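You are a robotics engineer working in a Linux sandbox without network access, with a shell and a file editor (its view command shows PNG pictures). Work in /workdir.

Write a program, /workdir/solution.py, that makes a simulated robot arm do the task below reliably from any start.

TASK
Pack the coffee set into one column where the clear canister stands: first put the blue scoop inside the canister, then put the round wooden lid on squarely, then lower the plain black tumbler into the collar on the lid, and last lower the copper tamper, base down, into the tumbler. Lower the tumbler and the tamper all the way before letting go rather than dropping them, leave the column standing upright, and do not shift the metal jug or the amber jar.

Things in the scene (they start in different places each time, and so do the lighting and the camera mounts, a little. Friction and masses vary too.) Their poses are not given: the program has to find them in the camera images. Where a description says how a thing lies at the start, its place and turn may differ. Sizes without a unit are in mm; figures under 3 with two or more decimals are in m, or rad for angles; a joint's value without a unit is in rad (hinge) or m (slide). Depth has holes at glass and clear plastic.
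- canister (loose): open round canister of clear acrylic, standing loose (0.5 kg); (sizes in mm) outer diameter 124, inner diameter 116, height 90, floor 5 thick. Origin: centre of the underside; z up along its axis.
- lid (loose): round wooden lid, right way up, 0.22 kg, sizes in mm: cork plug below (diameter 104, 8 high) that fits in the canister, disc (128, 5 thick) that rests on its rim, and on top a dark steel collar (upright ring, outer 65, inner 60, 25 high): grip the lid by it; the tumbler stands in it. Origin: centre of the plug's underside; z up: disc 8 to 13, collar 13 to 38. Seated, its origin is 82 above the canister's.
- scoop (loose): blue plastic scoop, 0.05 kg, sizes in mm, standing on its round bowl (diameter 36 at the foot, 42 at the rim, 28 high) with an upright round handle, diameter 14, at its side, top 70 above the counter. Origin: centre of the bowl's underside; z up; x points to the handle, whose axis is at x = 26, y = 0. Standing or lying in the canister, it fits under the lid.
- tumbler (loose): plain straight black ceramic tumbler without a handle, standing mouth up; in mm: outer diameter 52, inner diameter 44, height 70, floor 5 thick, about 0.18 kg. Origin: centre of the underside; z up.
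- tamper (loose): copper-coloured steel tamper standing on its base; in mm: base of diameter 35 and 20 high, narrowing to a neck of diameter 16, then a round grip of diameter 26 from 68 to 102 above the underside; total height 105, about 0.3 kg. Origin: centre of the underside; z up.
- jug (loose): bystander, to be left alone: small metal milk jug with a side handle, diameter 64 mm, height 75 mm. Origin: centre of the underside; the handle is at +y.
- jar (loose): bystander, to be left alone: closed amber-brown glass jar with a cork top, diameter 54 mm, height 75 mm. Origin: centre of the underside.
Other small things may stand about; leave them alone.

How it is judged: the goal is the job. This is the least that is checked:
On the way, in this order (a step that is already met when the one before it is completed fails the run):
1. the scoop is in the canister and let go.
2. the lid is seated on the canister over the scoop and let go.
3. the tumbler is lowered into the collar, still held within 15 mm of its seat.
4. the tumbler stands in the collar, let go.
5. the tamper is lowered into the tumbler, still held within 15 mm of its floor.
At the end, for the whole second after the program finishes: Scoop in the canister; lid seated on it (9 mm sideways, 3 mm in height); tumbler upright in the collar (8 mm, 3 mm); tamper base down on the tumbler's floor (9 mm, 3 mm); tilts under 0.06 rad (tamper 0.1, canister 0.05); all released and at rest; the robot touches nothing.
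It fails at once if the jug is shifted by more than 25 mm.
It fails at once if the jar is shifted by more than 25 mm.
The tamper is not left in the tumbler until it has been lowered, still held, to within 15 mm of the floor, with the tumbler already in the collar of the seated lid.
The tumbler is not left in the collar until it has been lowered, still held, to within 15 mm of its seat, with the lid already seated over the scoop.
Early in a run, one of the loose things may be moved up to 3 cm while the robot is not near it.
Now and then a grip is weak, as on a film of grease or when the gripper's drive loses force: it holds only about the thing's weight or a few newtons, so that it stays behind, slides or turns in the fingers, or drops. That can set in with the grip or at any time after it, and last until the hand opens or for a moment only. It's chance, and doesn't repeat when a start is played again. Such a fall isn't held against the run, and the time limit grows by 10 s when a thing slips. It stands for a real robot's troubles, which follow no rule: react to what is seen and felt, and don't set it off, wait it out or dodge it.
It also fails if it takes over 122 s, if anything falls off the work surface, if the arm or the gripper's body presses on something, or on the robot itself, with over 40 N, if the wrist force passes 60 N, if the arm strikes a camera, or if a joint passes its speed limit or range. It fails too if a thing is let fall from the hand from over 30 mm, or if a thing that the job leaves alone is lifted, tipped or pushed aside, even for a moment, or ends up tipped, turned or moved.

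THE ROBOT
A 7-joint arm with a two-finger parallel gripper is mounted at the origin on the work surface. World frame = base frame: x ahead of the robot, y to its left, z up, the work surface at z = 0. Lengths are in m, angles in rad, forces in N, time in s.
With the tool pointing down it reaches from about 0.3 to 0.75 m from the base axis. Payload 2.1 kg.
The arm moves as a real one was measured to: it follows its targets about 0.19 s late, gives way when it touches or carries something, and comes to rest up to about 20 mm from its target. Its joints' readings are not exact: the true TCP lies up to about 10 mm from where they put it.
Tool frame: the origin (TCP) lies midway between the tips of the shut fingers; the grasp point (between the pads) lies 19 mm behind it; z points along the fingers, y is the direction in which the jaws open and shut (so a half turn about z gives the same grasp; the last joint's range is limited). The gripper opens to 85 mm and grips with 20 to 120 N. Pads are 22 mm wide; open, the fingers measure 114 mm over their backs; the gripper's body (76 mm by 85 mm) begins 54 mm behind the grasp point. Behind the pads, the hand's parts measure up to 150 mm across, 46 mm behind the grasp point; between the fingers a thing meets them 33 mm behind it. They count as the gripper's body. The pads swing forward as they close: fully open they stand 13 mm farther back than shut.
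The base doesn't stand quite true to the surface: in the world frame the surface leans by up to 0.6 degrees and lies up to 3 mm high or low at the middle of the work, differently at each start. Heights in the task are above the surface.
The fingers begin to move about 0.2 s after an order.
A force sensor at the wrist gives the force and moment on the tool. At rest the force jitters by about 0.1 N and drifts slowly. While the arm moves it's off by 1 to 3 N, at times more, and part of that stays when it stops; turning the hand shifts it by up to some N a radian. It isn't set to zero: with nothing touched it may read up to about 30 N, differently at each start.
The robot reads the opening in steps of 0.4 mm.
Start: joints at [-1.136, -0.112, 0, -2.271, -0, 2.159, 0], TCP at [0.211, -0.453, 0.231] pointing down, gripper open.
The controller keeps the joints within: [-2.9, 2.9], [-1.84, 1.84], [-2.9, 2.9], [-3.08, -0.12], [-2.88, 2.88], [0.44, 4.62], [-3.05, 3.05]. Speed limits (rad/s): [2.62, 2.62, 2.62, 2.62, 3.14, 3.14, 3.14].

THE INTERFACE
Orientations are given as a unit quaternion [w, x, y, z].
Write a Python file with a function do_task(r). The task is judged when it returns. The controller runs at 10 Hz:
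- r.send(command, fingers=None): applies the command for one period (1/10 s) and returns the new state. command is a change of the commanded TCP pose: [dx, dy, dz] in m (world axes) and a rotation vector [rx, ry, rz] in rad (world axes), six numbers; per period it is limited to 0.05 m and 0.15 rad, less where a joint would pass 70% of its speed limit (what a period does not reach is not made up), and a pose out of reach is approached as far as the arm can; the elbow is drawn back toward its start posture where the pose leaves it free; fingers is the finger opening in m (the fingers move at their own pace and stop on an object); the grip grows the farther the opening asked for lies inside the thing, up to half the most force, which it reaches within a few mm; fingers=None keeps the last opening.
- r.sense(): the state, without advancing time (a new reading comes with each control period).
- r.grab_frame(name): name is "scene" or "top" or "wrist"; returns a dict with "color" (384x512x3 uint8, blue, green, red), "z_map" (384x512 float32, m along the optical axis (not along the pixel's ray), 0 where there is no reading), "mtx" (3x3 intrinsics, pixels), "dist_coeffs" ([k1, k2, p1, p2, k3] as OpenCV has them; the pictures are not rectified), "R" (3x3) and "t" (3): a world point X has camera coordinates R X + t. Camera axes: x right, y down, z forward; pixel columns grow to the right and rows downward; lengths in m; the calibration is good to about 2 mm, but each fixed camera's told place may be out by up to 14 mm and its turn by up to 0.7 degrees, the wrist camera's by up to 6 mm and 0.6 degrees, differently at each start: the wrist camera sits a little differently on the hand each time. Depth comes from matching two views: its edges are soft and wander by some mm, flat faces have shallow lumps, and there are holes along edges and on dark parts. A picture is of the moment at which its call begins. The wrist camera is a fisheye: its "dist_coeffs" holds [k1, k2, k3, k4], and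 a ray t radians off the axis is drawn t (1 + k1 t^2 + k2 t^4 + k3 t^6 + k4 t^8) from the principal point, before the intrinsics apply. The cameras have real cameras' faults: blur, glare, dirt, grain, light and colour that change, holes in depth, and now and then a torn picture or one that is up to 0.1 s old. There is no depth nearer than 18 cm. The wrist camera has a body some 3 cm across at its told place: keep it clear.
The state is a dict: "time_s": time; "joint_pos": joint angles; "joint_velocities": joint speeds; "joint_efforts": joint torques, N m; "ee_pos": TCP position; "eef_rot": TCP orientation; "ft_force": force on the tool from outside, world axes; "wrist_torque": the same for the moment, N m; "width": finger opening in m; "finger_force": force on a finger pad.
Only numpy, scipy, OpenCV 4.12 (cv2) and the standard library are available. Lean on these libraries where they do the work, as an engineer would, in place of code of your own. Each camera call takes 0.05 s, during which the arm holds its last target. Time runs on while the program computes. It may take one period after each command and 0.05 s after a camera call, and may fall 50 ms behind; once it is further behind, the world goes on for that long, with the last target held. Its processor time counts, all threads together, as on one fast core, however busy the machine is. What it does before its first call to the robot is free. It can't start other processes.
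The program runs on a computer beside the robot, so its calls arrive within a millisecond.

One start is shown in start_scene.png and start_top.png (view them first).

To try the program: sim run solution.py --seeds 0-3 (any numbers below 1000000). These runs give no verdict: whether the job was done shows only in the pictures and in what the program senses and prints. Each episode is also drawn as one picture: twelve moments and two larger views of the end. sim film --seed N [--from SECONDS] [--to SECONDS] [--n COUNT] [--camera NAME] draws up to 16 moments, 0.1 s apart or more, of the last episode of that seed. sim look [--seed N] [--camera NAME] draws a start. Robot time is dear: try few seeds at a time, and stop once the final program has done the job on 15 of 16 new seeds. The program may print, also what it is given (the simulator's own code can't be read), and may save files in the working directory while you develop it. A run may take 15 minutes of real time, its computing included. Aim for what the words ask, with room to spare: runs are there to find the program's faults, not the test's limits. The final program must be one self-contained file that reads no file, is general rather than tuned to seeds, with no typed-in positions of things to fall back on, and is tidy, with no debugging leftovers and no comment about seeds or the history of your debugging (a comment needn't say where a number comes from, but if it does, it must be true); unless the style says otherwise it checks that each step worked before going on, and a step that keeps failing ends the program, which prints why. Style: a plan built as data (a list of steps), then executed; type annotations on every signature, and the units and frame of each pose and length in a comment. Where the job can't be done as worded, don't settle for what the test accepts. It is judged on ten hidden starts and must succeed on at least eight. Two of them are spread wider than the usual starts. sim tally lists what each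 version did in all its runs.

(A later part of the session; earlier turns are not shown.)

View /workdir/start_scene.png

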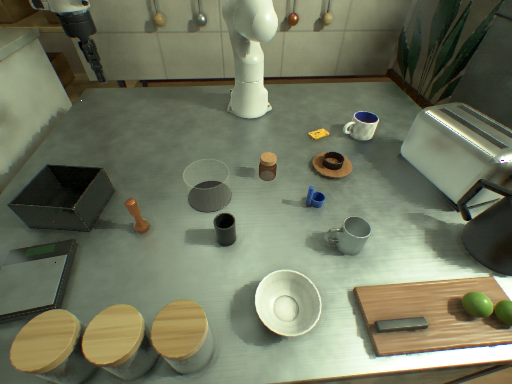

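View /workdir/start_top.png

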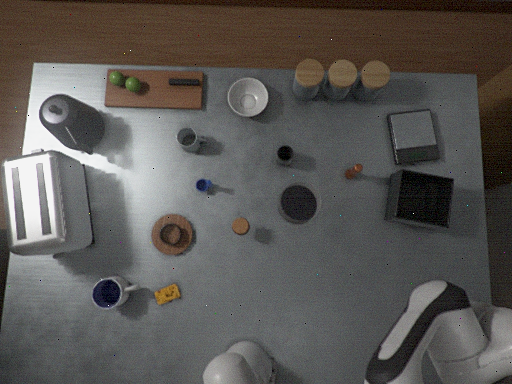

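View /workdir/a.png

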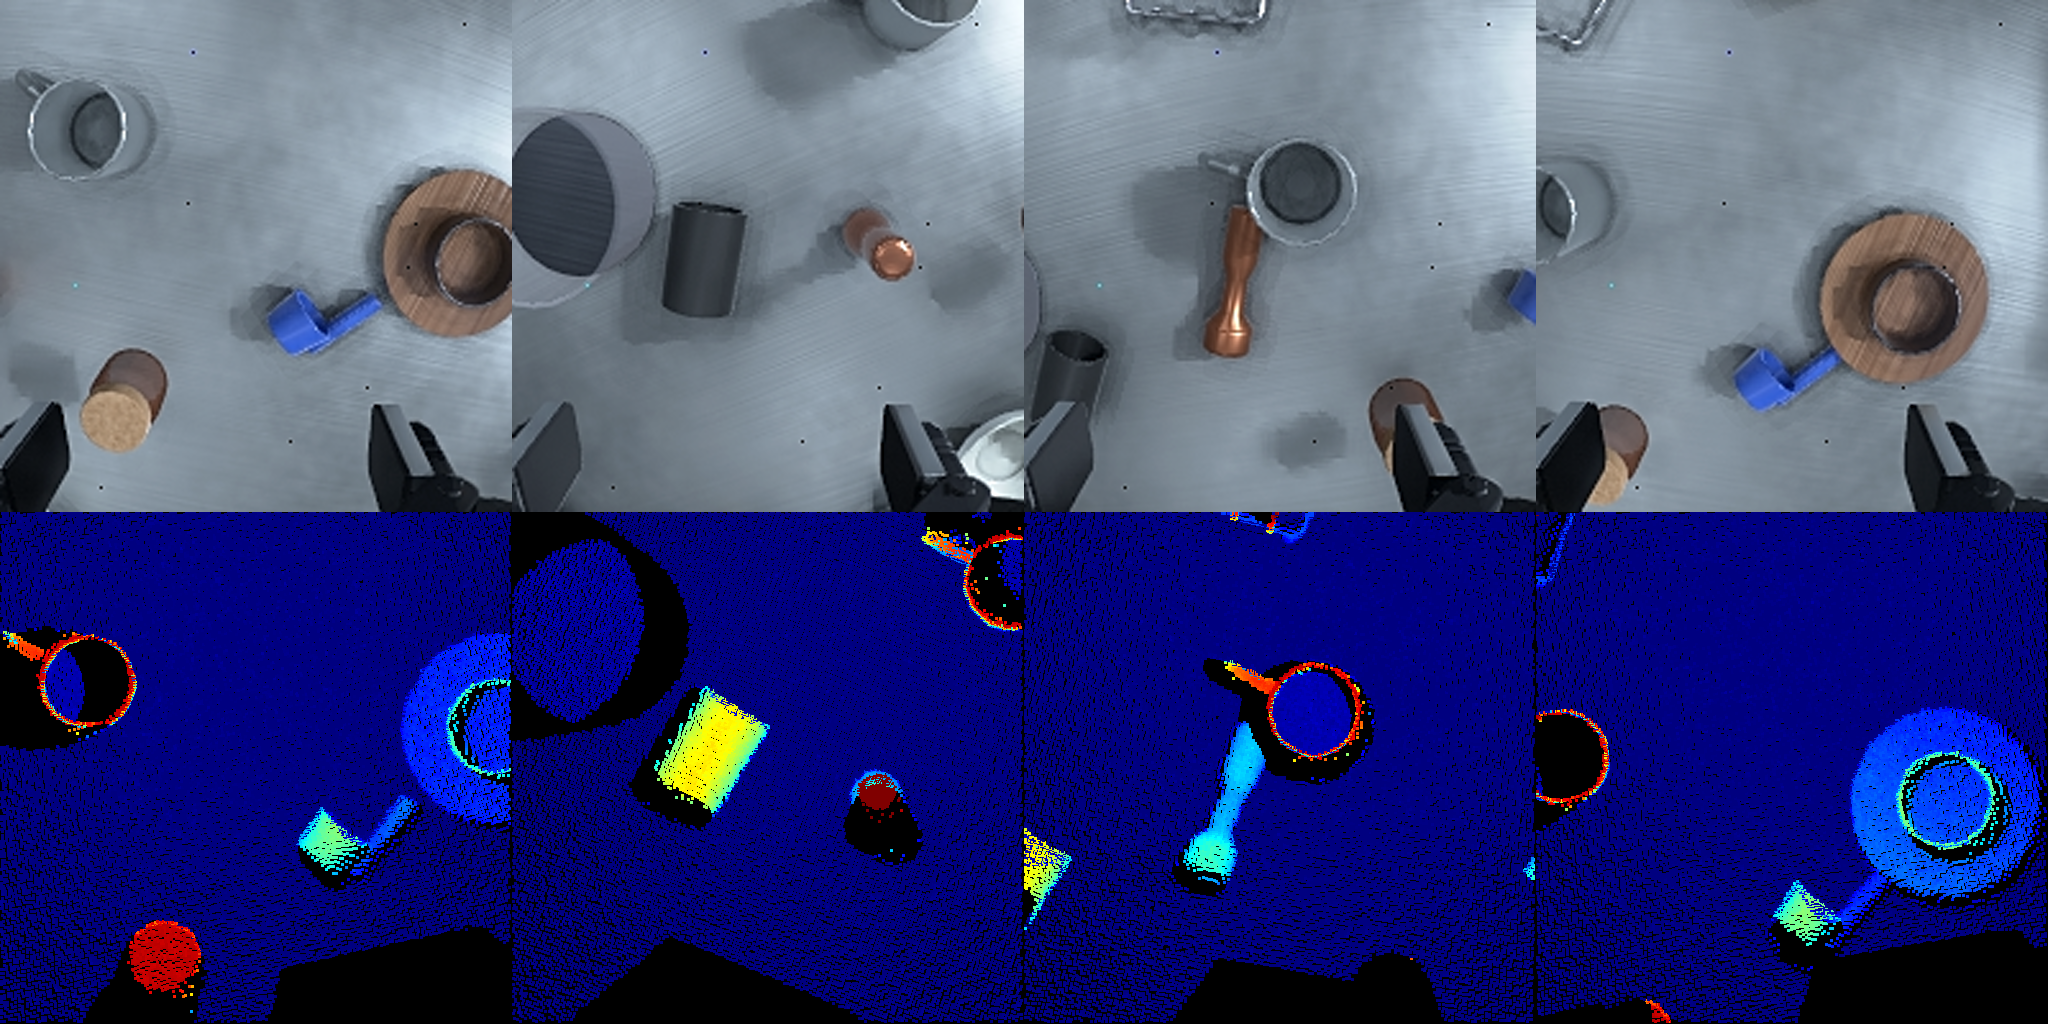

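```bash
cd /workdir; cat > src.py <<'E'
"""Pack the coffee set into one column: scoop, lid, tumbler, tamper.

The fixed cameras find the things roughly.  The wrist camera, its mount
calibrated at the start, then fits each thing's known shape to depth from close
by.  Things are set down by touch, and each step is checked with another look.

Lengths are in m, angles in rad, forces in N and times in s.  "World" is the
robot's base frame as the joint readings give it.  A "height" is measured from
the counter as the camera in question sees it.
"""
from __future__ import annotations

from collections import deque
from contextlib import suppress
from dataclasses import dataclass, replace
from functools import partial
from itertools import product
from typing import Any, Callable

import cv2
import numpy as np
from scipy import optimize
from scipy.spatial.transform import Rotation

Array = np.ndarray
Robot = Any
UP = np.array([0.0, 0.0, 1.0])


class StepFailed(Exception):
    """A step did not work; the message says why."""


# ---------------------------------------------------------------- the things

@dataclass(frozen=True)
class Shape:
    """A solid of revolution, in its own frame (origin under it, z up its axis)."""
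    name: str
    outline_mm: tuple[tuple[float, float], ...]  # (radius, z) in mm, from the axis over the top and down
    lowest: float = 0.007                        # m above the origin; points below that are not used

    @property
    def outline(self) -> Array:
        """(radius, z) corners in m."""
        return np.array(self.outline_mm) / 1000

    @property
    def radius(self) -> float:
        """m, at the widest."""
        return float(self.outline[:, 0].max())

    @property
    def height(self) -> float:
        """m, from the origin to the top."""
        return float(self.outline[:, 1].max())


CANISTER = Shape("canister", ((0, 5), (58, 5), (58, 90), (62, 90), (62, 0)))
LID = Shape("lid", ((0, 13), (30, 13), (30, 38), (32.5, 38), (32.5, 13), (64, 13), (64, 8)))
TUMBLER = Shape("tumbler", ((0, 5), (22, 5), (22, 70), (26, 70), (26, 0), (0, 0)))
TAMPER = Shape("tamper", ((0, 105), (10, 105), (13, 102), (13, 68), (8, 58), (8, 33), (17.5, 20), (17.5, 0), (0, 0)))
SCOOP = Shape("scoop", ((0, 70), (7, 70), (7, 30)), lowest=0.034)  # the handle, by which it is carried
BOWL = Shape("scoop's bowl", ((0, 3), (16, 3), (19, 28), (21, 28), (18, 0), (0, 0)))
BOWL_OFFSET = 0.026  # m, from the scoop's handle to its bowl
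CAN_INNER = 0.058    # m, the canister's inner radius
CAN_FLOOR = 0.005    # m, above its underside


# ---------------------------------------------------------------- the plan

@dataclass(frozen=True)
class Step:
    """Put one thing on or in another."""
    thing: Shape
    onto: Shape
    tips: float            # m above the thing's origin: where the finger tips hold it
    width: float           # m, the thing's width there
    opening: float         # m, the fingers' opening before and after
    seat: float            # m, the thing's origin above that of onto, once in place
    early: float           # m; a touch farther than this above the seat is not the seat
    must_lower: bool       # it does not count if it merely fell into place
    fallen_grips: tuple[tuple[float, float], ...] = ()  # m: (place on the axis, opening), should it topple

    @property
    def rim(self) -> float:
        """m, from the seat up to the rim that the thing has to pass."""
        return self.onto.height - self.seat


PLAN = [
    Step(SCOOP, CANISTER, tips=0.042, width=0.014, opening=0.042, seat=0.005, early=0.020, must_lower=False,
         fallen_grips=((0.020, 0.080),)),
    Step(LID, CANISTER, tips=0.020, width=0.065, opening=0.085, seat=0.082, early=0.005, must_lower=False),
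    Step(TUMBLER, LID, tips=0.037, width=0.052, opening=0.078, seat=0.013, early=0.010, must_lower=True,
         fallen_grips=((0.040, 0.076), (0.025, 0.076))),
    Step(TAMPER, TUMBLER, tips=0.075, width=0.026, opening=0.056, seat=0.005, early=0.010, must_lower=True,
         fallen_grips=((0.080, 0.048), (0.044, 0.046))),
]


# ---------------------------------------------------------------- perception

CELL = 0.003    # m, side of a search grid's cell
SLICE = 0.008   # m, thickness of a height slice


@dataclass
class Grid:
    """Square cells over a rectangle of the counter."""
    low: Array   # m, world xy
    high: Array  # m, world xy

    @property
    def size(self) -> tuple[int, int]:
        nx, ny = np.ceil((self.high - self.low) / CELL).astype(int)
        return int(nx), int(ny)

    def centres(self) -> Array:
        """World xy (m) of each cell."""
        return self.low + (np.moveaxis(np.indices(self.size), 0, -1) + 0.5) * CELL

    def total(self, xy: Array, weights: Array) -> Array:
        """Sum of the weights that fall in each cell; xy in m, world."""
        cells = np.floor((xy - self.low) / CELL).astype(int)
        inside = ((cells >= 0) & (cells < self.size)).all(axis=1)
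        flat = np.ravel_multi_index(cells[inside].T, self.size)
        return np.bincount(flat, weights[inside], np.prod(self.size)).reshape(self.size).astype(np.float32)

    def peak(self, score: Array, allowed: Array) -> tuple[Array, float]:
        """World xy (m) of the best of the allowed cells, and its score."""
        cell = np.unravel_index(np.argmax(np.where(allowed, score, -np.inf)), score.shape)
        return self.low + (np.array(cell) + 0.5) * CELL, float(score[cell])


def search_grid(xy: Array, reach: float) -> tuple[Grid, Array]:
    """A grid round world xy (m), and which of its cells lie within reach (m)."""
    grid = Grid(xy - reach - 0.09, xy + reach + 0.09)
    return grid, np.linalg.norm(grid.centres() - xy, axis=2) < reach


def kernel_offsets(reach: float) -> Array:
    """World xy (m) of each cell of a square kernel, from its middle."""
    half = int(reach / CELL)
    return (np.moveaxis(np.indices((2 * half + 1,) * 2), 0, -1) - half) * CELL


def ring_kernel(radius: float, reach: float) -> Array:
    """The cells of a square kernel of some reach (m) that lie on a circle (m)."""
    return np.abs(np.linalg.norm(kernel_offsets(reach), axis=2) - radius) < CELL


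def correlate(image: Array, kernel: Array) -> Array:
    return cv2.filter2D(image, -1, kernel.astype(np.float32), borderType=cv2.BORDER_CONSTANT)


def unit(vector: Array) -> Array:
    return vector / np.linalg.norm(vector)


def heading_vector(angle: float) -> Array:
    """The level world unit vector in a direction (rad)."""
    return np.array([np.cos(angle), np.sin(angle), 0.0])


def azimuth(vector: Array) -> float:
    """Direction (rad) of a world vector, seen from above."""
    return float(np.arctan2(vector[1], vector[0]))


def cylindrical(offsets: Array, axis: Array) -> tuple[Array, Array]:
    """Distance from and along a unit axis (m) of points given from an origin on it."""
    axial = offsets @ axis
    return np.linalg.norm(offsets - axial[..., None] * axis, axis=-1), axial


class Lens:
    """A camera's pixel rays (camera frame, z = 1) and its projection."""

    def __init__(self, frame: dict) -> None:
        self.matrix = np.asarray(frame["mtx"], float)
        self.distortion = np.asarray(frame["dist_coeffs"], float)
        self.fisheye = len(self.distortion) == 4
        rows, cols = np.indices(frame["z_map"].shape)
        pixels = np.dstack([cols, rows]).astype(float).reshape(-1, 1, 2)
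        undistort = cv2.fisheye.undistortPoints if self.fisheye else cv2.undistortPoints
        flat = undistort(pixels, self.matrix, self.distortion).reshape(*rows.shape, 2)
        self.rays = np.dstack([flat, np.ones(rows.shape)])
        self.usable = np.linalg.norm(flat, axis=2) < 1.8

    def project(self, points: Array) -> Array:
        """Pixels (column, row) of camera-frame points (m); a plain lens's slight distortion is left out."""
        if self.fisheye:
            flat = (points[..., :2] / np.maximum(points[..., 2:], 1e-3)).reshape(-1, 1, 2)
            return cv2.fisheye.distortPoints(flat, self.matrix, self.distortion).reshape(*points.shape[:-1], 2)
        return (points @ self.matrix.T)[..., :2] / points[..., 2:]


class View:
    """Several frames from one camera pose, merged into world points with the counter's plane."""

    def __init__(self, lens: Lens, frames: list[dict], rotation: Array, eye: Array, around: Array,
                 reach: float) -> None:
        """rotation: camera to world; eye: m, world; points are kept within reach (m) of around (world xy)."""
        stack = np.sort(np.stack([frame["z_map"] for frame in frames]), axis=0)
        count = (stack > 0).sum(axis=0)
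        median = np.minimum(len(frames) - (count + 1) // 2, len(frames) - 1)
        depth = np.take_along_axis(stack, median[None], axis=0)[0]
        self.lens, self.rotation, self.eye = lens, rotation, eye
        self.holes = (2 * count <= len(frames)) & lens.usable
        self.rays = lens.rays @ rotation.T
        cliff = cv2.dilate(depth, None) - cv2.erode(np.where(depth > 0, depth, 9.0), None) > 0.2
        points = eye + self.rays * depth[..., None]
        kept = ~self.holes & lens.usable & ~cliff & (np.abs(points[..., :2] - around).max(axis=2) < reach)
        self.points = points[kept]                                           # m, world
        self.colours = frames[len(frames) // 2]["color"][kept].astype(float)
        self.areas = (depth[kept] / lens.matrix[0, 0]) ** 2                  # m^2 seen by each pixel
        self.plane = self._fit_plane(self.points[::5])                       # z = plane . (x, y, 1)
        self.heights = self.points[:, 2] - self.counter(self.points[:, :2])  # m

    @staticmethod
    def _fit_plane(points: Array) -> Array:
        points = points[np.abs(points[:, 2]) < 0.04]
        if len(points) < 200:
            raise StepFailed("a camera does not see the counter")
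        design = np.c_[points[:, :2], np.ones(len(points))]
        plane = np.array([0.0, 0.0, np.median(points[:, 2])])
        for band in (0.010, 0.006, 0.004, 0.003):
            flat = np.abs(design @ plane - points[:, 2]) < band
            plane = np.linalg.lstsq(design[flat], points[flat, 2], rcond=None)[0]
        return plane

    @property
    def normal(self) -> Array:
        """The counter's unit normal, world."""
        return unit(np.r_[-self.plane[:2], 1.0])

    def counter(self, xy: Array) -> Array:
        """World z (m) of the counter at world xy."""
        return xy @ self.plane[:2] + self.plane[2]

    def shift(self, xy: Array) -> None:
        """Correct the camera's place by world xy (m)."""
        self.eye = self.eye + np.r_[xy, 0.0]
        self.points[:, :2] += xy
        self.plane[2] -= self.plane[:2] @ xy

    def pixels(self, xy: Array, height: float) -> Array:
        """Pixels (column, row) of the points at world xy and a height (m)."""
        points = np.concatenate([xy, self.counter(xy)[..., None] + height], axis=-1)
        return self.lens.project((points - self.eye) @ self.rotation).astype(np.float32)

    def crossing(self, rays: Array, height: float) -> Array:
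        """World xy (m) at which world rays from the eye pass a height (m)."""
        fall = np.minimum(rays[:, 2] - rays[:, :2] @ self.plane[:2], -1e-3)
        length = (self.counter(self.eye[:2]) + height - self.eye[2]) / fall
        return self.eye[:2] + rays[:, :2] * length[:, None]


def align(view: View, reference: View, grid: Grid) -> None:
    """Shift a view so that its raised points fall on those of the reference."""
    pad = 14  # cells
    maps = [cv2.GaussianBlur(np.minimum(grid.total(v.points[:, :2], (v.heights > 0.02) & (v.heights < 0.11)), 1),
                             (0, 0), 1.0) for v in (reference, view)]
    match = cv2.matchTemplate(maps[0], maps[1][pad:-pad, pad:-pad], cv2.TM_CCOEFF)
    view.shift((np.array(np.unravel_index(np.argmax(match), match.shape)) - pad) * CELL)


def outline_distance(shape: Shape, radial: Array, axial: Array, sight: Array | None = None) -> Array:
    """Distance (m) of (radius, z) points from the outline.  With sight, the (radial, axial)
    directions to the eye, faces that are turned away from the eye count as farther."""
    start, edge = shape.outline[:-1], np.diff(shape.outline, axis=0)
    offset = np.stack([radial, axial], axis=-1)[..., None, :] - start
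    along = np.clip((offset * edge).sum(-1) / (edge ** 2).sum(-1), 0, 1)
    distance = np.linalg.norm(offset - along[..., None] * edge, axis=-1)
    if sight is not None:
        distance += 0.002 * (sight @ np.stack([-edge[:, 1], edge[:, 0]]) <= 0)
    return distance.min(axis=-1)


def shape_score(view: View, grid: Grid, shape: Shape, axis: Array, middle: float, heights: tuple[float, float],
                weights: Array, margin: float) -> Array:
    """For each cell, the weight of the points on the shape less that of the others within margin (m) of it.

    The shape has its middle over the cell at height middle (m) and its axis along a world unit
    vector; only points between two heights (m) count.
    """
    offsets = kernel_offsets(max(shape.radius, shape.height / 2) + margin)
    used = (view.heights > heights[0]) & (weights > 0)
    xy, levels, weights = view.points[used, :2], view.heights[used], weights[used]
    score = np.zeros(grid.size, np.float32)
    for low in np.arange(*heights, SLICE):
        rises = np.broadcast_to(low - middle + SLICE * np.array([0.25, 0.75]), (*offsets.shape[:2], 2))
        radial, axial = cylindrical(np.stack([np.dstack([offsets, rises[..., k]]) for k in (0, 1)]), axis)
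        gap = outline_distance(shape, radial, axial + shape.height / 2).min(axis=0)
        kernel = np.clip((0.005 - gap) / 0.003, -1, 1) * (radial[0] < shape.radius + margin)
        inside = (levels >= low) & (levels < low + SLICE)
        score += correlate(grid.total(xy[inside], weights[inside]), kernel)
    return score


def canister_score(view: View, grid: Grid) -> Array:
    """Share of a canister's wall that falls in depth holes, less that share of a ring round it."""
    wall, halo = (ring_kernel(CANISTER.radius + out, CANISTER.radius + 0.022) for out in (-0.002, 0.015))
    heights = np.linspace(CAN_FLOOR, CANISTER.height - 0.005, 5)
    holes = sum(cv2.remap(view.holes.astype(np.float32), view.pixels(grid.centres(), height), None, cv2.INTER_LINEAR)
                for height in heights)
    return correlate(holes / len(heights), wall / wall.sum() - halo / halo.sum())


def upright_score(view: View, grid: Grid, shape: Shape, base: float = 0.0, margin: float = 0.014) -> Array:
    """How well a thing with its origin at height base (m) explains what is seen at each cell; about 1 at best."""
    if shape is CANISTER:
        return canister_score(view, grid)
    area = max(np.pi * shape.radius ** 2, shape.radius * (shape.height - shape.lowest))
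    score = shape_score(view, grid, shape, UP, base + shape.height / 2,
                        (base + shape.lowest, base + shape.height + 0.03), view.areas / area, margin)
    if shape is SCOOP:
        beside = ring_kernel(BOWL_OFFSET, BOWL_OFFSET + CELL).astype(np.uint8)
        score = np.minimum(score, 2 * cv2.dilate(upright_score(view, grid, BOWL, base, margin=0.003), beside))
    return score


@dataclass
class Fit:
    """Where a thing was seen."""
    shape: Shape
    origin: Array   # m, world
    axis: Array     # unit vector, world
    normal: Array   # the counter's unit normal in the same view, world
    height: float   # m, of the origin above the counter
    support: float  # share of the nearby points that lie on the model

    @property
    def tilt(self) -> float:
        """rad, from the counter's normal."""
        return float(np.arccos(np.clip(self.axis @ self.normal, -1, 1)))

    @property
    def middle(self) -> Array:
        """m, world."""
        return self.origin + self.axis * self.shape.height / 2

    def reversed(self) -> Fit:
        """The same place, end for end."""
        return replace(self, origin=2 * self.middle - self.origin, axis=-self.axis)


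def fit_shape(view: View, shape: Shape, origin: Array, axis: Array) -> Fit:
    """Refine a shape's pose (origin in m and unit axis, world) on the points near it."""
    sideways = np.linalg.svd(axis[None])[2][1:]

    def pose(change: Array) -> tuple[Array, Array]:
        turned = unit(axis + change[3:] @ sideways / 0.05)
        return origin + change[:3] + (axis - turned) * shape.height / 2, turned

    def distances(change: Array) -> Array:
        at, along = pose(change)
        radial, axial = cylindrical(points - at, along)
        outward = (points - at - axial[:, None] * along) / (radial[:, None] + 1e-9)
        to_eye = view.eye - points
        return outline_distance(shape, radial, axial, np.c_[(to_eye * outward).sum(axis=1), to_eye @ along])

    radial, axial = cylindrical(view.points - origin, axis)
    points = view.points[(radial < shape.radius + 0.006) & (axial > shape.lowest)
                         & (axial < shape.height + 0.015) & (view.heights > 0.005)]
    if len(points) < 20:
        raise StepFailed(f"the {shape.name} is not where it was expected")
    points = points[::1 + len(points) // 1500]
    change = np.zeros(5)
    for scale in (0.003, 0.001):
        change = optimize.least_squares(lambda c: np.r_[distances(c), 0.5 * c[3:]], change, loss="cauchy",
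                                        f_scale=scale, x_scale=0.001, max_nfev=12, xtol=1e-3, ftol=1e-4).x
    at, along = pose(change)
    return Fit(shape, at, along, view.normal, float(at[2] - view.counter(at[:2])),
               float(np.mean(distances(change) < 0.002)))


def fit_canister(view: View, xy: Array) -> Fit:
    """Refine the canister's world xy (m) on the borders of the hole that its wall leaves in depth."""
    holes = cv2.medianBlur(view.holes.astype(np.uint8), 3)
    rays = view.rays[cv2.morphologyEx(holes, cv2.MORPH_GRADIENT, np.ones((3, 3), np.uint8)) > 0]
    foot, rim = view.crossing(rays, CAN_FLOOR), view.crossing(rays, CANISTER.height)

    def misses(centre: Array, foot: Array, rim: Array) -> Array:
        run = rim - foot
        part = np.clip(((centre - foot) * run).sum(axis=1) / ((run ** 2).sum(axis=1) + 1e-12), 0, 1)
        outer = np.linalg.norm(foot + part[:, None] * run - centre, axis=1) - CANISTER.radius
        inner = np.maximum(np.linalg.norm(foot - centre, axis=1), np.linalg.norm(rim - centre, axis=1)) - CAN_INNER
        return np.where(np.abs(outer) < np.abs(inner), outer, inner)

    for band in (0.010, 0.005):
        near = np.abs(misses(xy, foot, rim)) < band
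        if near.sum() < 100:
            raise StepFailed("the canister is not where it was expected")
        xy = optimize.least_squares(misses, xy, args=(foot[near], rim[near]), loss="cauchy",
                                    f_scale=band / 3, x_scale=0.001).x
    support = np.mean(np.abs(misses(xy, foot[near], rim[near])) < 0.0025)
    return Fit(CANISTER, np.r_[xy, view.counter(xy)], view.normal, view.normal, 0.0, float(support))


def locate(view: View, shape: Shape, xy: Array, reach: float, base: float = 0.0) -> Fit:
    """Find an upright thing within reach (m) of world xy, its origin at about height base (m)."""
    grid, within = search_grid(xy, reach)
    xy, score = grid.peak(upright_score(view, grid, shape, base), within)
    if score < 0.2:
        print("   miss", shape.name, "%.2f" % score)  # DEBUG
        raise StepFailed(f"the {shape.name} is not where it was expected")
    if shape is CANISTER:
        fit = fit_canister(view, xy)
    else:
        fit = fit_shape(view, shape, np.r_[xy, view.counter(xy) + base], view.normal)
    print("   see", shape.name, "%.2f" % score, (fit.origin * 1e3).round(1), "h %.1f tilt %.3f sup %.2f" % (fit.height * 1e3, fit.tilt, fit.support), fit.normal[:2].round(4))  # DEBUG
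    if fit.support < (0.5 if shape is CANISTER else 0.7) or abs(fit.height - base) > 0.015:
        raise StepFailed(f"what stands in the {shape.name}'s place does not have its shape")
    return fit


def locate_fallen(view: View, thing: Shape, xy: Array, reach: float) -> Fit:
    """Find a thing lying on its side within reach (m) of world xy; a scoop is found by its blue bowl.

    Which end of a tumbler is which is left open.
    """
    shape = replace(BOWL if thing is SCOOP else thing, lowest=-0.006)
    blue = view.colours[:, 0] > 1.3 * view.colours[:, 2] + 10
    weights = view.areas / (2 * shape.radius * shape.height) * (blue if thing is SCOOP else 1.0)
    grid, within = search_grid(xy, reach)
    guesses = []
    for angle in np.linspace(0, 2 * np.pi, 24, endpoint=False):
        axis = heading_vector(angle)
        place, score = grid.peak(shape_score(view, grid, shape, axis, shape.radius,
                                             (0.007, 2 * shape.radius + 0.016), weights, 0.005), within)
        guesses.append((score, np.r_[place, view.counter(place) + shape.radius] - axis * shape.height / 2, axis))
    best = [guess for guess in sorted(guesses, key=lambda guess: -guess[0])[:3] if guess[0] > 0.25]
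    fits = [fit_shape(view, shape, origin, axis) for _, origin, axis in best]
    print("   fallen", thing.name, "%.2f" % max(g[0] for g in guesses), [((f.middle * 1e3).round(), f.axis.round(2), round(f.support, 2)) for f in fits])  # DEBUG
    fit = max(fits, key=lambda fit: fit.support, default=None)
    if fit is None or fit.support < (0.6 if thing is SCOOP else 0.8) or abs(fit.tilt - np.pi / 2) > 0.4:
        raise StepFailed(f"the {thing.name} is neither standing nor lying where it was expected")
    if thing is SCOOP:
        offsets = view.points[blue & (view.heights > 0.005)] - fit.middle
        if np.sum(offsets[np.linalg.norm(offsets, axis=1) < 0.07] @ fit.axis) < 0:  # the handle marks the top
            return fit.reversed()
    return fit


def base_faces_eye(view: View, fit: Fit) -> bool:
    """Whether the end of a lying tumbler that faces the camera, at the fit's origin, is closed."""
    radial, axial = cylindrical(view.points - fit.origin, fit.axis)
    disc = 0.7 * fit.shape.radius
    expected = np.pi * disc ** 2 * (unit(fit.origin - view.eye) @ fit.axis)
    print("   end", view.areas[(radial < disc) & (np.abs(axial) < 0.005)].sum() / expected)  # DEBUG
    return bool(view.areas[(radial < disc) & (np.abs(axial) < 0.005)].sum() > 0.35 * expected)


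# ---------------------------------------------------------------- the arm
#
# A pose is six numbers: the TCP's world position (m); the x and y of the world
# rotation vector that leans the tool from pointing straight down (rad); and its
# yaw, the world direction of the tool's x axis before leaning (rad).  The last
# joint is in the middle of its range when the yaw is the position's azimuth.

PERIOD = 0.1                       # s
LAG = np.array([0.4, 0.35, 0.25])  # how the last three commands, oldest first, make up the pose reached
MAX_OPENING = 0.085                # m
MAX_TURN = 2.2                     # rad, of the yaw from the azimuth
FIRM_GRIP = 15.0                   # N on a pad
TOUCH = 3.2                        # N on the tool
LINKS = ((0.0, 0.333, 0), (0.0, 0.0, -1), (0.0, 0.316, 1), (0.0825, 0.0, 1), (-0.0825, 0.384, -1),
         (0.0, 0.0, 1), (0.088, 0.0, 1))  # modified Denavit-Hartenberg a (m), d (m), alpha (quarter turns)
FLANGE_TO_TCP = 0.28               # m, from the last link's origin
FRICTION = np.array([1.5, 3.0, 1.5, 8.0, 12.0, 12.0, 12.0]) / 1000  # rad by which a moving joint trails


def jacobian(joints: Array, tcp: Array) -> Array:
    """World motion of the TCP (m, rad) per radian of each joint; tcp in m, world."""
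    turns = Rotation.from_euler("XZ", np.c_[np.array(LINKS)[:, 2] * np.pi / 2, joints]).as_matrix()
    rotation, origin, columns = np.eye(3), np.zeros(3), []
    for (a, d, _), turn in zip(LINKS, turns):
        origin = origin + rotation @ (np.array([a, 0.0, 0.0]) + d * turn[:, 2])
        rotation = rotation @ turn
        columns.append(np.r_[np.cross(rotation[:, 2], tcp - origin), rotation[:, 2]])
    return np.array(columns).T


def wrap(angle: float) -> float:
    """The same direction (rad) between -pi and pi."""
    return (angle + np.pi) % (2 * np.pi) - np.pi


def tool_rotation(pose: Array) -> Rotation:
    """Tool frame to world."""
    return Rotation.from_rotvec([pose[3], pose[4], 0.0]) * Rotation.from_euler("ZX", [pose[5], np.pi])


def lean_to(up: Array) -> Array:
    """The lean (rad) that points the tool against a world unit vector."""
    return np.cross(UP, up)[:2] / np.sinc(np.arccos(np.clip(up[2], -1, 1)) / np.pi)


def make_pose(position: Array, up: Array, yaw: float) -> Array:
    """The pose at a world position (m), pointing against the world unit vector up, at a yaw (rad)."""
    return np.r_[position, lean_to(up), azimuth(position) + wrap(yaw - azimuth(position))]


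def at_z(pose: Array, z: float) -> Array:
    """The same pose at another world z (m)."""
    return np.r_[pose[:2], z, pose[3:]]


def reachable(pose: Array) -> bool:
    """Whether a leaning pose leaves the wrist and the last joint well within their ranges."""
    wrist = pose[:3] - tool_rotation(pose).apply(UP) * FLANGE_TO_TCP
    return bool(np.linalg.norm(wrist[:2]) > 0.33 and np.linalg.norm(wrist - UP * LINKS[0][1]) < 0.75
                and abs(pose[5] - azimuth(wrist)) < MAX_TURN)


def tip_retreat(opening: float) -> float:
    """How far (m) the finger tips stand behind the TCP at an opening (m)."""
    return 0.013 * (opening / MAX_OPENING) ** 2.3


def hand_clearance(obstacles: Array, pose: Array, opening: float) -> float:
    """Least distance (m) from the hand and its wake to obstacle points (m, world), at an opening (m)."""
    finger = opening / 2 + 0.015
    tips = tip_retreat(opening)
    boxes = np.array([  # m, tool frame: middle in x, half size in x, half size in y, start behind the TCP
        [0.0, 0.012, finger, tips],                      # pads
        [0.0, 0.018, finger + 0.012, tips + 0.028],      # fingers
        [0.0, 0.020, min(finger + 0.030, 0.075), 0.050],  # knuckles
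        [0.0, 0.040, 0.045, 0.070],                      # body
        [-0.05, 0.045, 0.035, 0.120],                    # camera
        [0.0, 0.060, 0.060, 0.150]])                     # wrist
    local = ((obstacles - pose[:3]) @ tool_rotation(pose).as_matrix())[:, None, :]
    gaps = np.stack([np.abs(local[..., 0] - boxes[:, 0]) - boxes[:, 1], np.abs(local[..., 1]) - boxes[:, 2],
                     local[..., 2] + boxes[:, 3]])
    return float(np.linalg.norm(np.maximum(gaps, 0), axis=0).min(initial=1.0))


def roomiest(obstacles: Array, poses: list[Array], opening: float, costs: Array) -> int:
    """Index of the pose with most room for the hand at an opening (m), less its cost (m)."""
    room = np.array([hand_clearance(obstacles, pose, opening) for pose in poses])
    print("   room %.0f of %d" % (room.max(initial=0) * 1e3, len(poses)))  # DEBUG
    if room.max(initial=0.0) < 0.002:
        raise StepFailed("there is no room for the hand")
    return int(np.argmax(np.where(room < 0.002, -np.inf, np.minimum(room, 0.022) - costs)))


class Arm:
    """Closed-loop motion: each command allows for the joints' friction and the sag observed."""

    def __init__(self, robot: Robot) -> None:
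        self.robot = robot
        self.state = robot.sense()
        self.goal = np.r_[np.zeros(5), azimuth(self.state["ee_pos"])]
        self.goal = self.pose                    # where the tool should be
        self.offset = np.zeros(6)                # pose asked for, less pose reached
        self.asked = deque([self.goal] * 3, 3)   # the last goals with that offset
        self.lead = np.zeros(7)                  # rad, each joint's allowance for friction
        self.command = self.goal                 # the controller's target: all of these together
        self.held_width: float | None = None     # m, while a thing is carried

    @property
    def pose(self) -> Array:
        """The measured pose."""
        rotation = Rotation.from_quat(self.state["eef_rot"], scalar_first=True)
        lean = lean_to(-rotation.apply(UP))
        x_axis = (Rotation.from_rotvec(np.r_[lean, 0.0]).inv() * rotation).apply([1.0, 0.0, 0.0])
        return np.r_[self.state["ee_pos"], lean, self.goal[5] + wrap(azimuth(x_axis) - self.goal[5])]

    def tick(self, goal: Array, fingers: float | None = None, gain: float = 0.0) -> None:
        """One period toward a pose, with an opening (m); gain is how fast the offset is learnt."""
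        idle = round((self.robot.sense()["time_s"] - self.state["time_s"]) / PERIOD)
        self.asked.extend([self.asked[-1]] * min(idle, 3))
        motion = jacobian(self.state["joint_pos"], self.state["ee_pos"])
        self.lead = np.clip(self.lead + 4 * np.linalg.pinv(motion) @ (goal - self.goal), -FRICTION, FRICTION)
        asked = goal + self.offset
        command = asked + motion @ self.lead
        turn = (tool_rotation(command) * tool_rotation(self.command).inv()).as_rotvec()
        self.state = self.robot.send(np.r_[command[:3] - self.command[:3], turn], fingers)
        self.goal, self.command = goal, command
        self.offset = self.offset + gain * (LAG @ np.array(self.asked) - self.pose - self.offset)
        self.asked.append(asked)
        LOG.append(dict(self.state, goal=goal, pose=self.pose, off=self.offset))  # DEBUG
        if self.held_width is not None and self.state["width"] < self.held_width - 0.007:
            self.held_width = None
            raise StepFailed("it slipped out of the fingers")

    def wait(self, periods: int, fingers: float | None = None, gain: float = 0.0) -> None:
        for _ in range(periods):
            self.tick(self.goal, fingers, gain)

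    def move(self, target: Array, fingers: float | None = None, speed: float = 0.3) -> None:
        """Go smoothly in a straight line to a pose, at a mean speed of at most speed (m/s)."""
        start, change = self.goal, target - self.goal
        distance, lean, turn = np.linalg.norm(change[:3]), np.linalg.norm(change[3:5]), abs(change[5])
        duration = max(distance / speed, np.sqrt(distance / 0.22), np.hypot(lean / 0.65, turn / 0.9), 0.2)
        periods = int(np.ceil(duration / PERIOD))
        for part in np.arange(1, periods + 1) / periods:
            self.tick(start + change * part ** 2 * (3 - 2 * part), fingers)

    def come_to_rest(self) -> None:
        """Wait until the arm is still and near its goal."""
        self.wait(3)
        for _ in range(15):
            astray = np.linalg.norm((self.pose - self.goal)[:3]) > 0.015
            if not astray and np.abs(self.state["joint_velocities"]).max() < 0.02:
                return
            self.wait(1, gain=0.4 * astray)

    def side_error(self, tip: Array) -> float:
        """Horizontal distance (m) of a tool-frame point (m) from where the goal would have it."""
        actual, wanted = (pose[:3] + tool_rotation(pose).apply(tip) for pose in (self.pose, self.goal))
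        return float(np.linalg.norm((actual - wanted)[:2]))

    def lower(self, target: Array, tip: Array, gate: float, beyond: float = 0.0) -> bool:
        """Go straight down to a pose and up to beyond (m) farther; True if something stopped the hand.

        The TCP passes world z gate (m) only once the tool-frame point tip (m) is on line.
        """
        forces, waited, pressed, z = [], 0, 0, self.goal[2]
        while z > target[2] - beyond:
            drop = (0.025 if min(abs(z - gate), z - target[2]) < 0.016 else 0.06) * PERIOD
            if z >= gate > z - drop and self.side_error(tip) > 0.0012 and waited < 20:
                drop, waited = 0.0, waited + 1
            z = max(z - drop, target[2] - beyond)
            forces.append(self.state["ft_force"][2])
            free, before = np.median(forces[:8]), self.pose[2]
            self.tick(at_z(target, z), gain=0.6 if forces[-1] - free < TOUCH / 2 else 0.0)
            push = self.state["ft_force"][2] - free
            pressed = pressed + 1 if push > TOUCH else 0
            if push > 3 * TOUCH or pressed >= 4 or (pressed and before - self.pose[2] < 0.001):
                self.goal = at_z(target, self.pose[2])
                return True
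        return False

    def grip(self) -> None:
        """Close on a thing and ease it off its support; it is put back if the grip gives."""
        self.wait(2, 0.0, gain=0.3)
        for _ in range(10):
            before = self.state["width"]
            self.wait(1)
            if abs(before - self.state["width"]) < 0.0005 and self.state["finger_force"] > FIRM_GRIP:
                break
        if self.state["width"] < 0.008:
            raise StepFailed("the fingers closed on nothing")
        rest = self.goal
        for rise in (0.001, 0.003, 0.006, 0.010, 0.014):
            self.tick(at_z(rest, rest[2] + rise))
            if self.state["finger_force"] < FIRM_GRIP:
                self.move(rest)
                self.wait(2)
                raise StepFailed("the grip is weak")
        self.held_width = self.state["width"]

    def let_go(self, opening: float) -> None:
        """Open the fingers to an opening (m)."""
        self.held_width = None
        self.wait(5, opening)


# ---------------------------------------------------------------- the job

WORK_AREA = Grid(np.array([0.15, -0.55]), np.array([0.85, 0.55]))  # m, world xy
HOVER_Z = 0.19      # m, world z of the TCP for a first look at a thing on the counter
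SEARCH_Z = 0.27     # m, the same for a thing that is lost
CLOSE_LOOK = 0.050  # m, TCP above a thing's top for a close look; depth ends a little nearer
HEADROOM = 0.035    # m, kept over whatever is passed
LOOK_SHIFTS = np.array([[0, 0, 0], [0, 0, 0], [20, 20, 30], [-10, -25, 30], [25, -10, 40]]) / 1000  # m, world:
# one for each attempt at a step, so that a view spoilt by glare or dirt is not simply taken again


class Job:
    """What is known about the scene, and the actions that the steps are made of."""

    def __init__(self, robot: Robot) -> None:
        self.robot = robot
        self.arm = Arm(robot)
        self.lenses: dict[str, Lens] = {}
        self.mount_turn = np.zeros(3)         # rad, tool frame: correction of the wrist camera's mount
        self.mount_shift = np.zeros(3)        # m, tool frame: the same
        self.look_shift = LOOK_SHIFTS[0]      # m, world
        self.skyline = np.zeros((0, 3))       # m, world xy and height of the raised points
        self.places: dict[Shape, Array] = {}  # m, world xy where each thing was last known to be
        self.column: dict[Shape, Fit] = {}    # the things in place
        self.column_yaw = 0.0                 # rad, world: the hand's yaw at the column
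        self.strayed: set[Shape] = set()      # things that were carried off and may be on the column
        self.lowered: set[Shape] = set()      # things that were lowered to their seat before being let go

    def persist(self, name: str, action: Callable[[], None]) -> None:
        """Repeat an action until it works or the attempts are used up."""
        for self.look_shift in LOOK_SHIFTS:
            try:
                return action()
            except StepFailed as why:
                print(f"{self.robot.sense()['time_s']:.1f} s, {name}: {why}")
        raise StepFailed(f"{name} failed {len(LOOK_SHIFTS)} times")

    # ---- seeing

    def view(self, camera: str, around: Array, reach: float) -> View:
        """A still view of the counter within reach (m) of world xy."""
        frames = [self.robot.grab_frame(camera) for _ in range(3)]
        FRAMES.append((camera, self.arm.state, [dict(f,z_map=(f['z_map']*1e4).clip(0,65000).astype('u2'),color=f['color'] if i==1 else None) for i,f in enumerate(frames)], around))  # DEBUG
        if camera not in self.lenses:
            self.lenses[camera] = Lens(frames[0])
        rotation = frames[1]["R"].T
        eye = -rotation @ frames[1]["t"]
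        if camera == "wrist":
            pose = self.arm.pose
            tool = tool_rotation(pose)
            turn = Rotation.from_rotvec(tool.apply(self.mount_turn))
            rotation = turn.as_matrix() @ rotation
            eye = pose[:3] + turn.apply(eye - pose[:3]) + tool.apply(self.mount_shift)
        return View(self.lenses[camera], frames, rotation, eye, around, reach)

    def look(self, position: Array, yaw: float, up: Array = UP, reach: float = 0.22, hanging: float = 0.0) -> View:
        """A wrist view to some reach (m) from a TCP world position (m) and yaw (rad); hanging as for travel."""
        self.travel(make_pose(position + self.look_shift, up, yaw), hanging, None if hanging else MAX_OPENING)
        self.arm.come_to_rest()
        return self.view("wrist", position[:2], reach)

    def survey(self) -> None:
        """Find everything roughly with the two fixed cameras."""
        top, scene = (self.view(camera, (WORK_AREA.low + WORK_AREA.high) / 2, 0.6) for camera in ("top", "scene"))
        align(scene, top, WORK_AREA)
        reach = np.linalg.norm(WORK_AREA.centres(), axis=2)
        for shape in (CANISTER, *(step.thing for step in PLAN)):
            score = sum(cv2.dilate(upright_score(view, WORK_AREA, shape), None) for view in (top, scene))
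            self.places[shape], best = WORK_AREA.peak(score, (reach > 0.27) & (reach < 0.82))
            print("   survey", shape.name, (self.places[shape] * 1e3).round(), round(best, 2))  # DEBUG
            if best < 0.6:
                raise StepFailed(f"the {shape.name} is not to be seen")
        points = np.vstack([np.c_[view.points[:, :2], view.heights] for view in (top, scene)])
        points = points[(points[:, 2] > 0.02) & (points[:, 2] < 0.21) & (points[:, 0] > 0.25)]
        _, first, count = np.unique(np.round(points / 0.01), axis=0, return_index=True, return_counts=True)
        self.skyline = points[first[count > 1]]

    def calibrate(self) -> None:
        """Find the wrist camera's true mount by viewing the lid with the hand turned three ways."""
        xy = self.places[LID]
        rows, values = [], []
        for turn in (-1.3, 0.0, 1.3):
            fit = locate(self.look(np.r_[xy, 0.15], azimuth(xy) + turn), LID, xy, 0.08)
            pose = self.arm.pose
            axes = tool_rotation(pose).as_matrix()[:, :2]
            # Unknowns: mount turn (2), mount shift (2), true normal (3), true origin (3).
            rows += [np.c_[np.cross(axes.T, fit.normal).T, np.zeros((3, 2)), -np.eye(3), np.zeros((3, 3))],
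                     np.c_[np.cross(axes.T, fit.origin - pose[:3]).T, axes, np.zeros((3, 3)), -np.eye(3)]]
            values += [-fit.normal, -fit.origin]
        design, values = np.vstack(rows), np.concatenate(values)
        solution = np.linalg.lstsq(design, values, rcond=None)[0]
        self.places[LID] = fit.origin[:2]
        misfit = np.abs(design @ solution - values).reshape(3, 2, 3)[:, 1].max()  # m, of the origins
        print("   calib", (solution[:4] * 1e3).round(1), round(misfit * 1e3, 2))  # DEBUG
        if misfit > 0.0015 or np.linalg.norm(solution[2:4]) > 0.012:
            raise StepFailed("the views of the lid disagree")
        self.mount_turn[:2] += solution[:2]
        self.mount_shift[:2] += solution[2:4]

    def column_posts(self) -> Array:
        """World xy and height (m) of points round the top of each part of the column."""
        tops = [(CANISTER.radius, CANISTER.height)]
        tops += [(shape.outline[np.argmax(shape.outline[:, 1]), 0] + 0.004, fit.height + shape.height)
                 for shape, fit in self.column.items()]
        circle = np.array([heading_vector(angle) for angle in np.linspace(0, 2 * np.pi, 48)])
        return np.vstack([np.r_[self.places[CANISTER], height] + radius * circle for radius, height in tops])

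    def obstacles(self, view: View, fit: Fit, radius: float) -> Array:
        """World points (m) that the hand must avoid near a thing, less those within radius (m) of its axis."""
        known = np.vstack([self.skyline[self.skyline[:, 2] > 0.14], self.column_posts()])
        tops = np.vstack([np.c_[view.points[:, :2], view.heights][view.heights > 0.010], known])
        tops = tops[np.linalg.norm(tops[:, :2] - fit.origin[:2], axis=1) < 0.28]
        tops = tops[np.unique(np.round(tops / 0.005), axis=0, return_index=True)[1]]
        tops[:, 2] += view.counter(tops[:, :2])
        radial, axial = cylindrical(tops - fit.middle, fit.axis)
        own = (radial < radius) & ((np.abs(axial) < fit.shape.height / 2 + 0.006) | (fit.tilt < 0.5))
        return tops[~own]

    def clearest_yaw(self, obstacles: Array, position: Array, opening: float) -> float:
        """The yaw (rad) with most room for the upright hand at a TCP world position (m) and opening (m)."""
        turns = np.linspace(-MAX_TURN, MAX_TURN, 45)
        poses = [make_pose(position, UP, azimuth(position) + turn) for turn in turns]
        near = obstacles[np.linalg.norm(obstacles[:, :2] - position[:2], axis=1) < 0.13]
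        return float(poses[roomiest(near, poses, opening, 0.003 * np.abs(turns))][5])

    def inspect(self, step: Step, hanging: float = 0.0) -> Fit | None:
        """Look at the column: returns the step's thing if it is there, and else measures the column's top anew.

        For a scoop in the canister, the canister is returned.  hanging is as for travel.
        """
        xy = self.places[CANISTER]
        if step.thing is SCOOP:
            z = CANISTER.height + HEADROOM + max(hanging, 0.025)
            view = self.look(np.r_[xy + unit(xy) * (0.04 if hanging else 0.015), z], azimuth(xy), hanging=hanging)
            fit = self.column[CANISTER] = locate(view, CANISTER, xy, 0.08)
            self.places[CANISTER] = fit.origin[:2]
            self.column_yaw = self.clearest_yaw(self.obstacles(view, fit, CANISTER.radius + 0.008),
                                                fit.origin + UP * step.tips, step.opening)
            inside = np.linalg.norm(view.points[:, :2] - fit.origin[:2], axis=1) < CAN_INNER
            filled = view.areas[inside & (view.heights > 0.012) & (view.heights < 0.082)].sum()
            print("   scoop area", filled * 1e6)  # DEBUG
            return fit if filled > 3e-4 else None
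        below = self.column[step.onto]
        view = self.look(below.origin + UP * (step.seat + step.thing.height + CLOSE_LOOK), self.column_yaw,
                         below.normal)
        with suppress(StepFailed):
            showing = replace(step.thing, lowest=step.rim + 0.002)
            return locate(view, showing, below.origin[:2], 0.05, below.height + step.seat)
        self.column[step.onto] = locate(view, below.shape, below.origin[:2], 0.06, below.height)
        self.places[CANISTER] = self.column[step.onto].origin[:2]
        return None

    def accept(self, step: Step, fit: Fit | None) -> bool:
        """Whether what inspect saw completes the step; if so, it is noted as part of the column."""
        if fit is None or (step.must_lower and step.thing not in self.lowered):
            return False
        if step.thing is not SCOOP:
            below = self.column[step.onto]
            print("   placed off", ((fit.origin - below.origin - fit.normal * step.seat) * 1e3).round(1))  # DEBUG
            # Only the tamper's grip shows above the tumbler: too little to judge its tilt closely.
            if abs(fit.height - below.height - step.seat) > 0.003 or fit.tilt > (0.1 if step.thing is TAMPER else 0.04):
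                return False
            self.column[step.thing] = fit
        return True

    def sight(self, step: Step, view: View, xy: Array, reach: float) -> Fit:
        """The step's thing on the counter, standing or lying, within reach (m) of world xy."""
        try:
            fit = locate(view, step.thing, xy, reach)
        except StepFailed:
            if not step.fallen_grips:
                raise
            fit = locate_fallen(view, step.thing, xy, reach)
        self.places[step.thing] = fit.middle[:2]
        return fit

    def search(self, step: Step) -> None:
        """Look all round the place where the step's thing was last known to be."""
        xy = self.places[step.thing]
        above = np.r_[unit(xy) * np.clip(np.linalg.norm(xy) + 0.05, 0.4, 0.68), SEARCH_Z]
        for turn in (0.0, 2.0, -2.0):
            with suppress(StepFailed):
                self.sight(step, self.look(above, azimuth(xy) + turn, reach=0.4), xy, 0.3)
                return
        raise StepFailed(f"the {step.thing.name} is not to be found")

    def find(self, step: Step) -> tuple[Fit, View]:
        """Hover over the step's thing on the counter and see how it stands or lies."""
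        def hover() -> tuple[Fit, View]:
            xy = self.places[step.thing]
            z = max(HOVER_Z, self.column_posts()[:, 2].max() + HEADROOM)
            view = self.look(np.r_[xy, z], azimuth(xy), reach=0.3)
            return self.sight(step, view, xy, 0.08), view

        with suppress(StepFailed):
            return hover()
        self.search(step)
        return hover()

    # ---- handling

    def travel(self, target: Array, hanging: float = 0.0, fingers: float | None = None) -> None:
        """Go to a pose over all that is on the way; hanging (m) is how far a load reaches below the TCP."""
        start = self.arm.goal
        run = target[:2] - start[:2]
        if np.linalg.norm(run) > 0.02 or abs(target[5] - start[5]) > 0.3:
            posts = np.vstack([self.skyline, self.column_posts()])
            part = np.clip((posts[:, :2] - start[:2]) @ run / (run @ run + 1e-9), 0, 1)
            aside = np.linalg.norm(posts[:, :2] - start[:2] - part[:, None] * run, axis=1)
            z = posts[aside < 0.09, 2].max(initial=0.05) + HEADROOM + hanging
            if z > start[2] + 0.005:
                self.arm.move(at_z(start, z))
            if z > target[2] + 0.005:
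                self.arm.move(at_z(target, z), fingers)
        self.arm.move(target, fingers)

    def take(self, fit: Fit, target: Array, opening: float) -> Array:
        """Come down on a thing to a pose, at an opening (m), and grip it; returns its origin in the tool frame (m)."""
        arm = self.arm
        top = fit.origin[2] + (fit.shape.height if fit.tilt < 0.5 else fit.shape.radius)
        above = at_z(target, top + 0.02)
        arm.move(at_z(target, max(arm.goal[2] - 0.02, above[2])), opening)
        arm.move(above)
        try:
            if arm.lower(target, np.zeros(3), gate=target[2] + 0.008) and arm.pose[2] > target[2] + 0.008:
                raise StepFailed(f"the hand met something on its way to the {fit.shape.name}")
            pose = at_z(arm.pose, arm.goal[2])
            arm.grip()
        except StepFailed:
            arm.let_go(opening)
            arm.move(above, speed=0.1)
            raise
        in_hand = tool_rotation(pose).inv().apply(fit.origin - pose[:3])
        print("   grip %.1f s w %.1f f %.1f" % (arm.state["time_s"], arm.state["width"] * 1e3, arm.state["finger_force"]), (in_hand * 1e3).round(1))  # DEBUG
        return in_hand * [1.0, 0.0, 1.0]  # the jaws centre it

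    def put(self, in_hand: Array, target: Array, rim: float = 0.0) -> float:
        """Carry a thing (origin in the tool frame, m) over a pose and lower it past a rim (m above its seat)
        until it touches; returns how far (m) above the pose that was."""
        arm = self.arm
        self.travel(at_z(target, target[2] + rim + HEADROOM), hanging=float(np.linalg.norm(in_hand)))
        arm.wait(2)
        arm.wait(2, gain=0.4)
        touched = arm.lower(target, in_hand, gate=target[2] + rim + 0.005, beyond=0.016)
        print("   put %.1f s touched %s short %.1f side %.1f" % (arm.state["time_s"], touched, (arm.pose[2] - target[2]) * 1e3, arm.side_error(in_hand) * 1e3))  # DEBUG
        return float(arm.pose[2] - target[2])

    def release(self, opening: float, top: float) -> None:
        """Let go to an opening (m), and rise clear of a top at world z (m)."""
        self.arm.let_go(opening)
        self.arm.move(at_z(self.arm.goal, max(top + CLOSE_LOOK, self.arm.goal[2])), speed=0.15)

    def stand_up(self, step: Step, fit: Fit, view: View) -> None:
        """Grip a fallen thing with the hand leaning over its top, swing it upright and set it down."""
        obstacles = self.obstacles(view, fit, fit.shape.radius + 0.006)
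        if step.thing is SCOOP:  # its handle lies between the fingers
            obstacles = self.obstacles(view, replace(fit, shape=SCOOP), BOWL_OFFSET + 0.011)
        obstacles = np.vstack([obstacles * [1, 1, part] for part in (1.0, 0.66, 0.33)])
        if step.thing is TUMBLER:
            fit = self.orient_tumbler(fit)
        over = unit(fit.normal - fit.axis * (fit.normal @ fit.axis))
        options = []
        for (place, opening), lean, flip in product(step.fallen_grips, (0.78, 0.52), (0.0, np.pi)):
            position = fit.origin + fit.axis * place - UP * 0.4 * (fit.shape.radius - 0.012)
            pose = make_pose(position, np.cos(lean) * over + np.sin(lean) * fit.axis, azimuth(fit.axis) + flip)
            if reachable(pose):
                options.append((pose, lean, flip, 0.002 * len(options)))
        opening = max(opening for _, opening in step.fallen_grips)
        grasp, lean, flip, _ = options[roomiest(obstacles, [option[0] for option in options], opening,
                                                np.array([option[3] for option in options]))]

        # Upright, the thing is held from the side that lay on top.
        in_hand = tool_rotation(grasp).inv().apply(fit.origin - grasp[:3])
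        spots = [fit.middle[:2] + 0.045 * np.array(cell) for cell in product(range(-2, 3), repeat=2)]
        spots = [spot for spot in spots if 0.36 < np.linalg.norm(spot) < 0.7
                 and np.linalg.norm(obstacles[:, :2] - spot, axis=1).min() > 0.055]
        rests = []
        for spot, heading in product(sorted(spots, key=lambda spot: np.linalg.norm(spot - fit.middle[:2]))[:5],
                                     np.linspace(0, 2 * np.pi, 12, endpoint=False)):
            pose = make_pose(np.r_[spot, view.counter(spot)],
                             unit(np.sin(lean) * fit.normal - np.cos(lean) * heading_vector(heading)), heading + flip)
            pose[:3] -= tool_rotation(pose).apply(in_hand)
            if reachable(pose):
                rests.append((pose, spot))
        costs = np.array([0.004 * abs(pose[5] - grasp[5]) + 0.03 * np.linalg.norm(pose[:2] - grasp[:2])
                          for pose, _ in rests])
        rest, spot = rests[roomiest(obstacles, [pose for pose, _ in rests], opening, costs)]
        print("   stand", grasp.round(2), rest.round(2))  # DEBUG

        self.travel(at_z(grasp, HOVER_Z), fingers=opening)
        self.take(fit, grasp, opening)
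        self.arm.move(at_z(grasp, HOVER_Z))
        self.places[step.thing] = spot
        self.arm.move(at_z(rest, HOVER_Z))
        self.put(in_hand, rest)
        self.release(opening, step.thing.height + 0.02)

    def orient_tumbler(self, fit: Fit) -> Fit:
        """Look at one end of the lying tumbler, to have the fit's origin at its base."""
        if fit.axis[:2] @ fit.middle[:2] < 0:
            fit = fit.reversed()
        xy = fit.origin[:2] - 0.11 * fit.axis[:2] + 0.075 * unit(fit.origin[:2])  # the camera is behind the TCP
        view = self.look(np.r_[xy, HOVER_Z + 0.01], azimuth(xy))
        seen = locate_fallen(view, TUMBLER, fit.middle[:2], 0.04)
        if seen.axis @ fit.axis < 0:
            seen = seen.reversed()
        return seen if base_faces_eye(view, seen) else seen.reversed()

    def approach(self, step: Step) -> tuple[Fit, float]:
        """Get a close look at the step's thing, standing; returns its pose and the yaw (rad) to take it at."""
        fit, view = self.find(step)
        if fit.tilt > 0.5:
            print(f"The {step.thing.name} has toppled; standing it up")
            self.stand_up(step, fit, view)
            fit, view = self.find(step)
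        yaw = self.clearest_yaw(self.obstacles(view, fit, step.thing.radius + 0.008),
                                fit.origin + UP * (step.tips - tip_retreat(step.width)), step.opening)
        self.arm.move(make_pose(fit.origin + fit.normal * (step.thing.height + CLOSE_LOOK) + self.look_shift,
                                fit.normal, yaw), step.opening)
        self.arm.come_to_rest()
        return locate(self.view("wrist", fit.origin[:2], 0.22), step.thing, fit.origin[:2], 0.04, fit.height), yaw

    def deliver(self, step: Step, in_hand: Array) -> None:
        """Lower the held thing (origin in the tool frame, m) onto its seat and let go."""
        if step.thing is SCOOP:
            self.inspect(step, hanging=float(in_hand[2]))
        below = self.column[step.onto]
        target = make_pose(below.origin + below.normal * step.seat, below.normal, self.column_yaw)
        target[:3] -= tool_rotation(target).apply(in_hand)
        target[:2] += below.normal[:2] * step.rim / 2
        if self.put(in_hand, target, step.rim) > step.early:
            raise StepFailed(f"it stopped short of its seat in the {step.onto.name}")
        self.lowered.add(step.thing)
        self.release(step.opening, below.origin[2] + max(step.seat + step.thing.height, step.onto.height))

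    def perform(self, step: Step) -> None:
        """Take the step's thing from wherever it is, put it in place and check it."""
        fit = self.inspect(step) if step.thing in self.strayed else None
        if self.accept(step, fit):
            return
        fit, yaw = self.approach(step) if fit is None else (fit, self.column_yaw)
        self.strayed.discard(step.thing)
        self.lowered.discard(step.thing)
        up = fit.axis if fit.tilt > 0.06 else fit.normal
        source = make_pose(fit.origin + up * (step.tips - tip_retreat(step.width)), up, yaw)
        if fit.height > 0.04:
            self.strayed.add(step.thing)
        in_hand = self.take(fit, source, step.opening)
        try:
            self.deliver(step, in_hand)
        except StepFailed:
            if np.linalg.norm(self.arm.pose[:2] - source[:2]) > 0.02:
                self.strayed.add(step.thing)
            if self.arm.held_width is None:
                self.places[step.thing] = self.arm.pose[:2]
                self.arm.move(at_z(self.arm.goal, max(self.arm.goal[2], self.arm.pose[2] + 0.03)))
            else:
                self.put(in_hand, source)
                self.release(step.opening, fit.origin[2] + step.thing.height)
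            raise
        self.strayed.add(step.thing)
        self.places[step.thing] = self.places[CANISTER]
        if not self.accept(step, self.inspect(step)):
            raise StepFailed(f"it is not properly in the {step.onto.name}")


def do_task(r: Robot) -> None:
    cv2.setNumThreads(1)
    job = Job(r)
    actions = [("survey", job.survey), ("camera calibration", job.calibrate)]
    actions += [(f"{step.thing.name} to {step.onto.name}", partial(job.perform, step)) for step in PLAN]
    try:
        for name, action in actions:
            job.persist(name, action)
    except StepFailed as why:
        print(f"Stopped: {why}")
    else:
        print(f"The column is packed, after {r.sense()['time_s']:.1f} s")
E
cat > t2.py <<'E'
from src import *
import pickle,time
np.set_printoptions(suppress=True)
L,F=pickle.load(open('data/drop.pkl','rb'))
def mk(e,reach=.3):
    fs=[dict(g,z_map=g['z_map'].astype('f4')/1e4) for g in e[2]];f=fs[1];return View(Lens(f),fs,f['R'].T,-f['R'].T@f['t'],e[3],reach)
for k in (5,7,8,10,11,14,17):
  if k>=len(F): continue
  v=mk(F[k])
  print('view',k,F[k][3])
  for sh in (SCOOP,TUMBLER,TAMPER):
    t=time.process_time()
    try: locate(v,sh,F[k][3],.3)
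    except StepFailed as e: pass
    try: f=locate_fallen(v,sh,F[k][3],.3);print('      ->',f.axis.round(2),round(time.process_time()-t,2))
    except StepFailed as e: pass
# survey margins
G=WORK_AREA;rr=np.linalg.norm(G.centres(),axis=2);al=(rr>.27)&(rr<.82)
for s in range(16):
    d=pickle.load(open(f'data/s{s}.pkl','rb'));vs=[View(Lens(d[n][0]),d[n][:3],d[n][0]['R'].T,-d[n][0]['R'].T@d[n][0]['t'],np.array([.5,0]),.6) for n in ('top','scene')]
    align(vs[1],vs[0],G);o=[]
    for sh in (CANISTER,SCOOP,LID,TUMBLER,TAMPER):
        sc=sum(cv2.dilate(upright_score(v,G,sh),None) for v in vs);a,b=G.peak(sc,al);c,e=G.peak(sc,al&(np.linalg.norm(G.centres()-a,axis=2)>.07));o.append('%s %s %.2f/%.2f'%(sh.name[:3],(a*1e3).astype(int),b,e))
    print(s,*o)
E
OMP_NUM_THREADS=1 python3 t2.py
```

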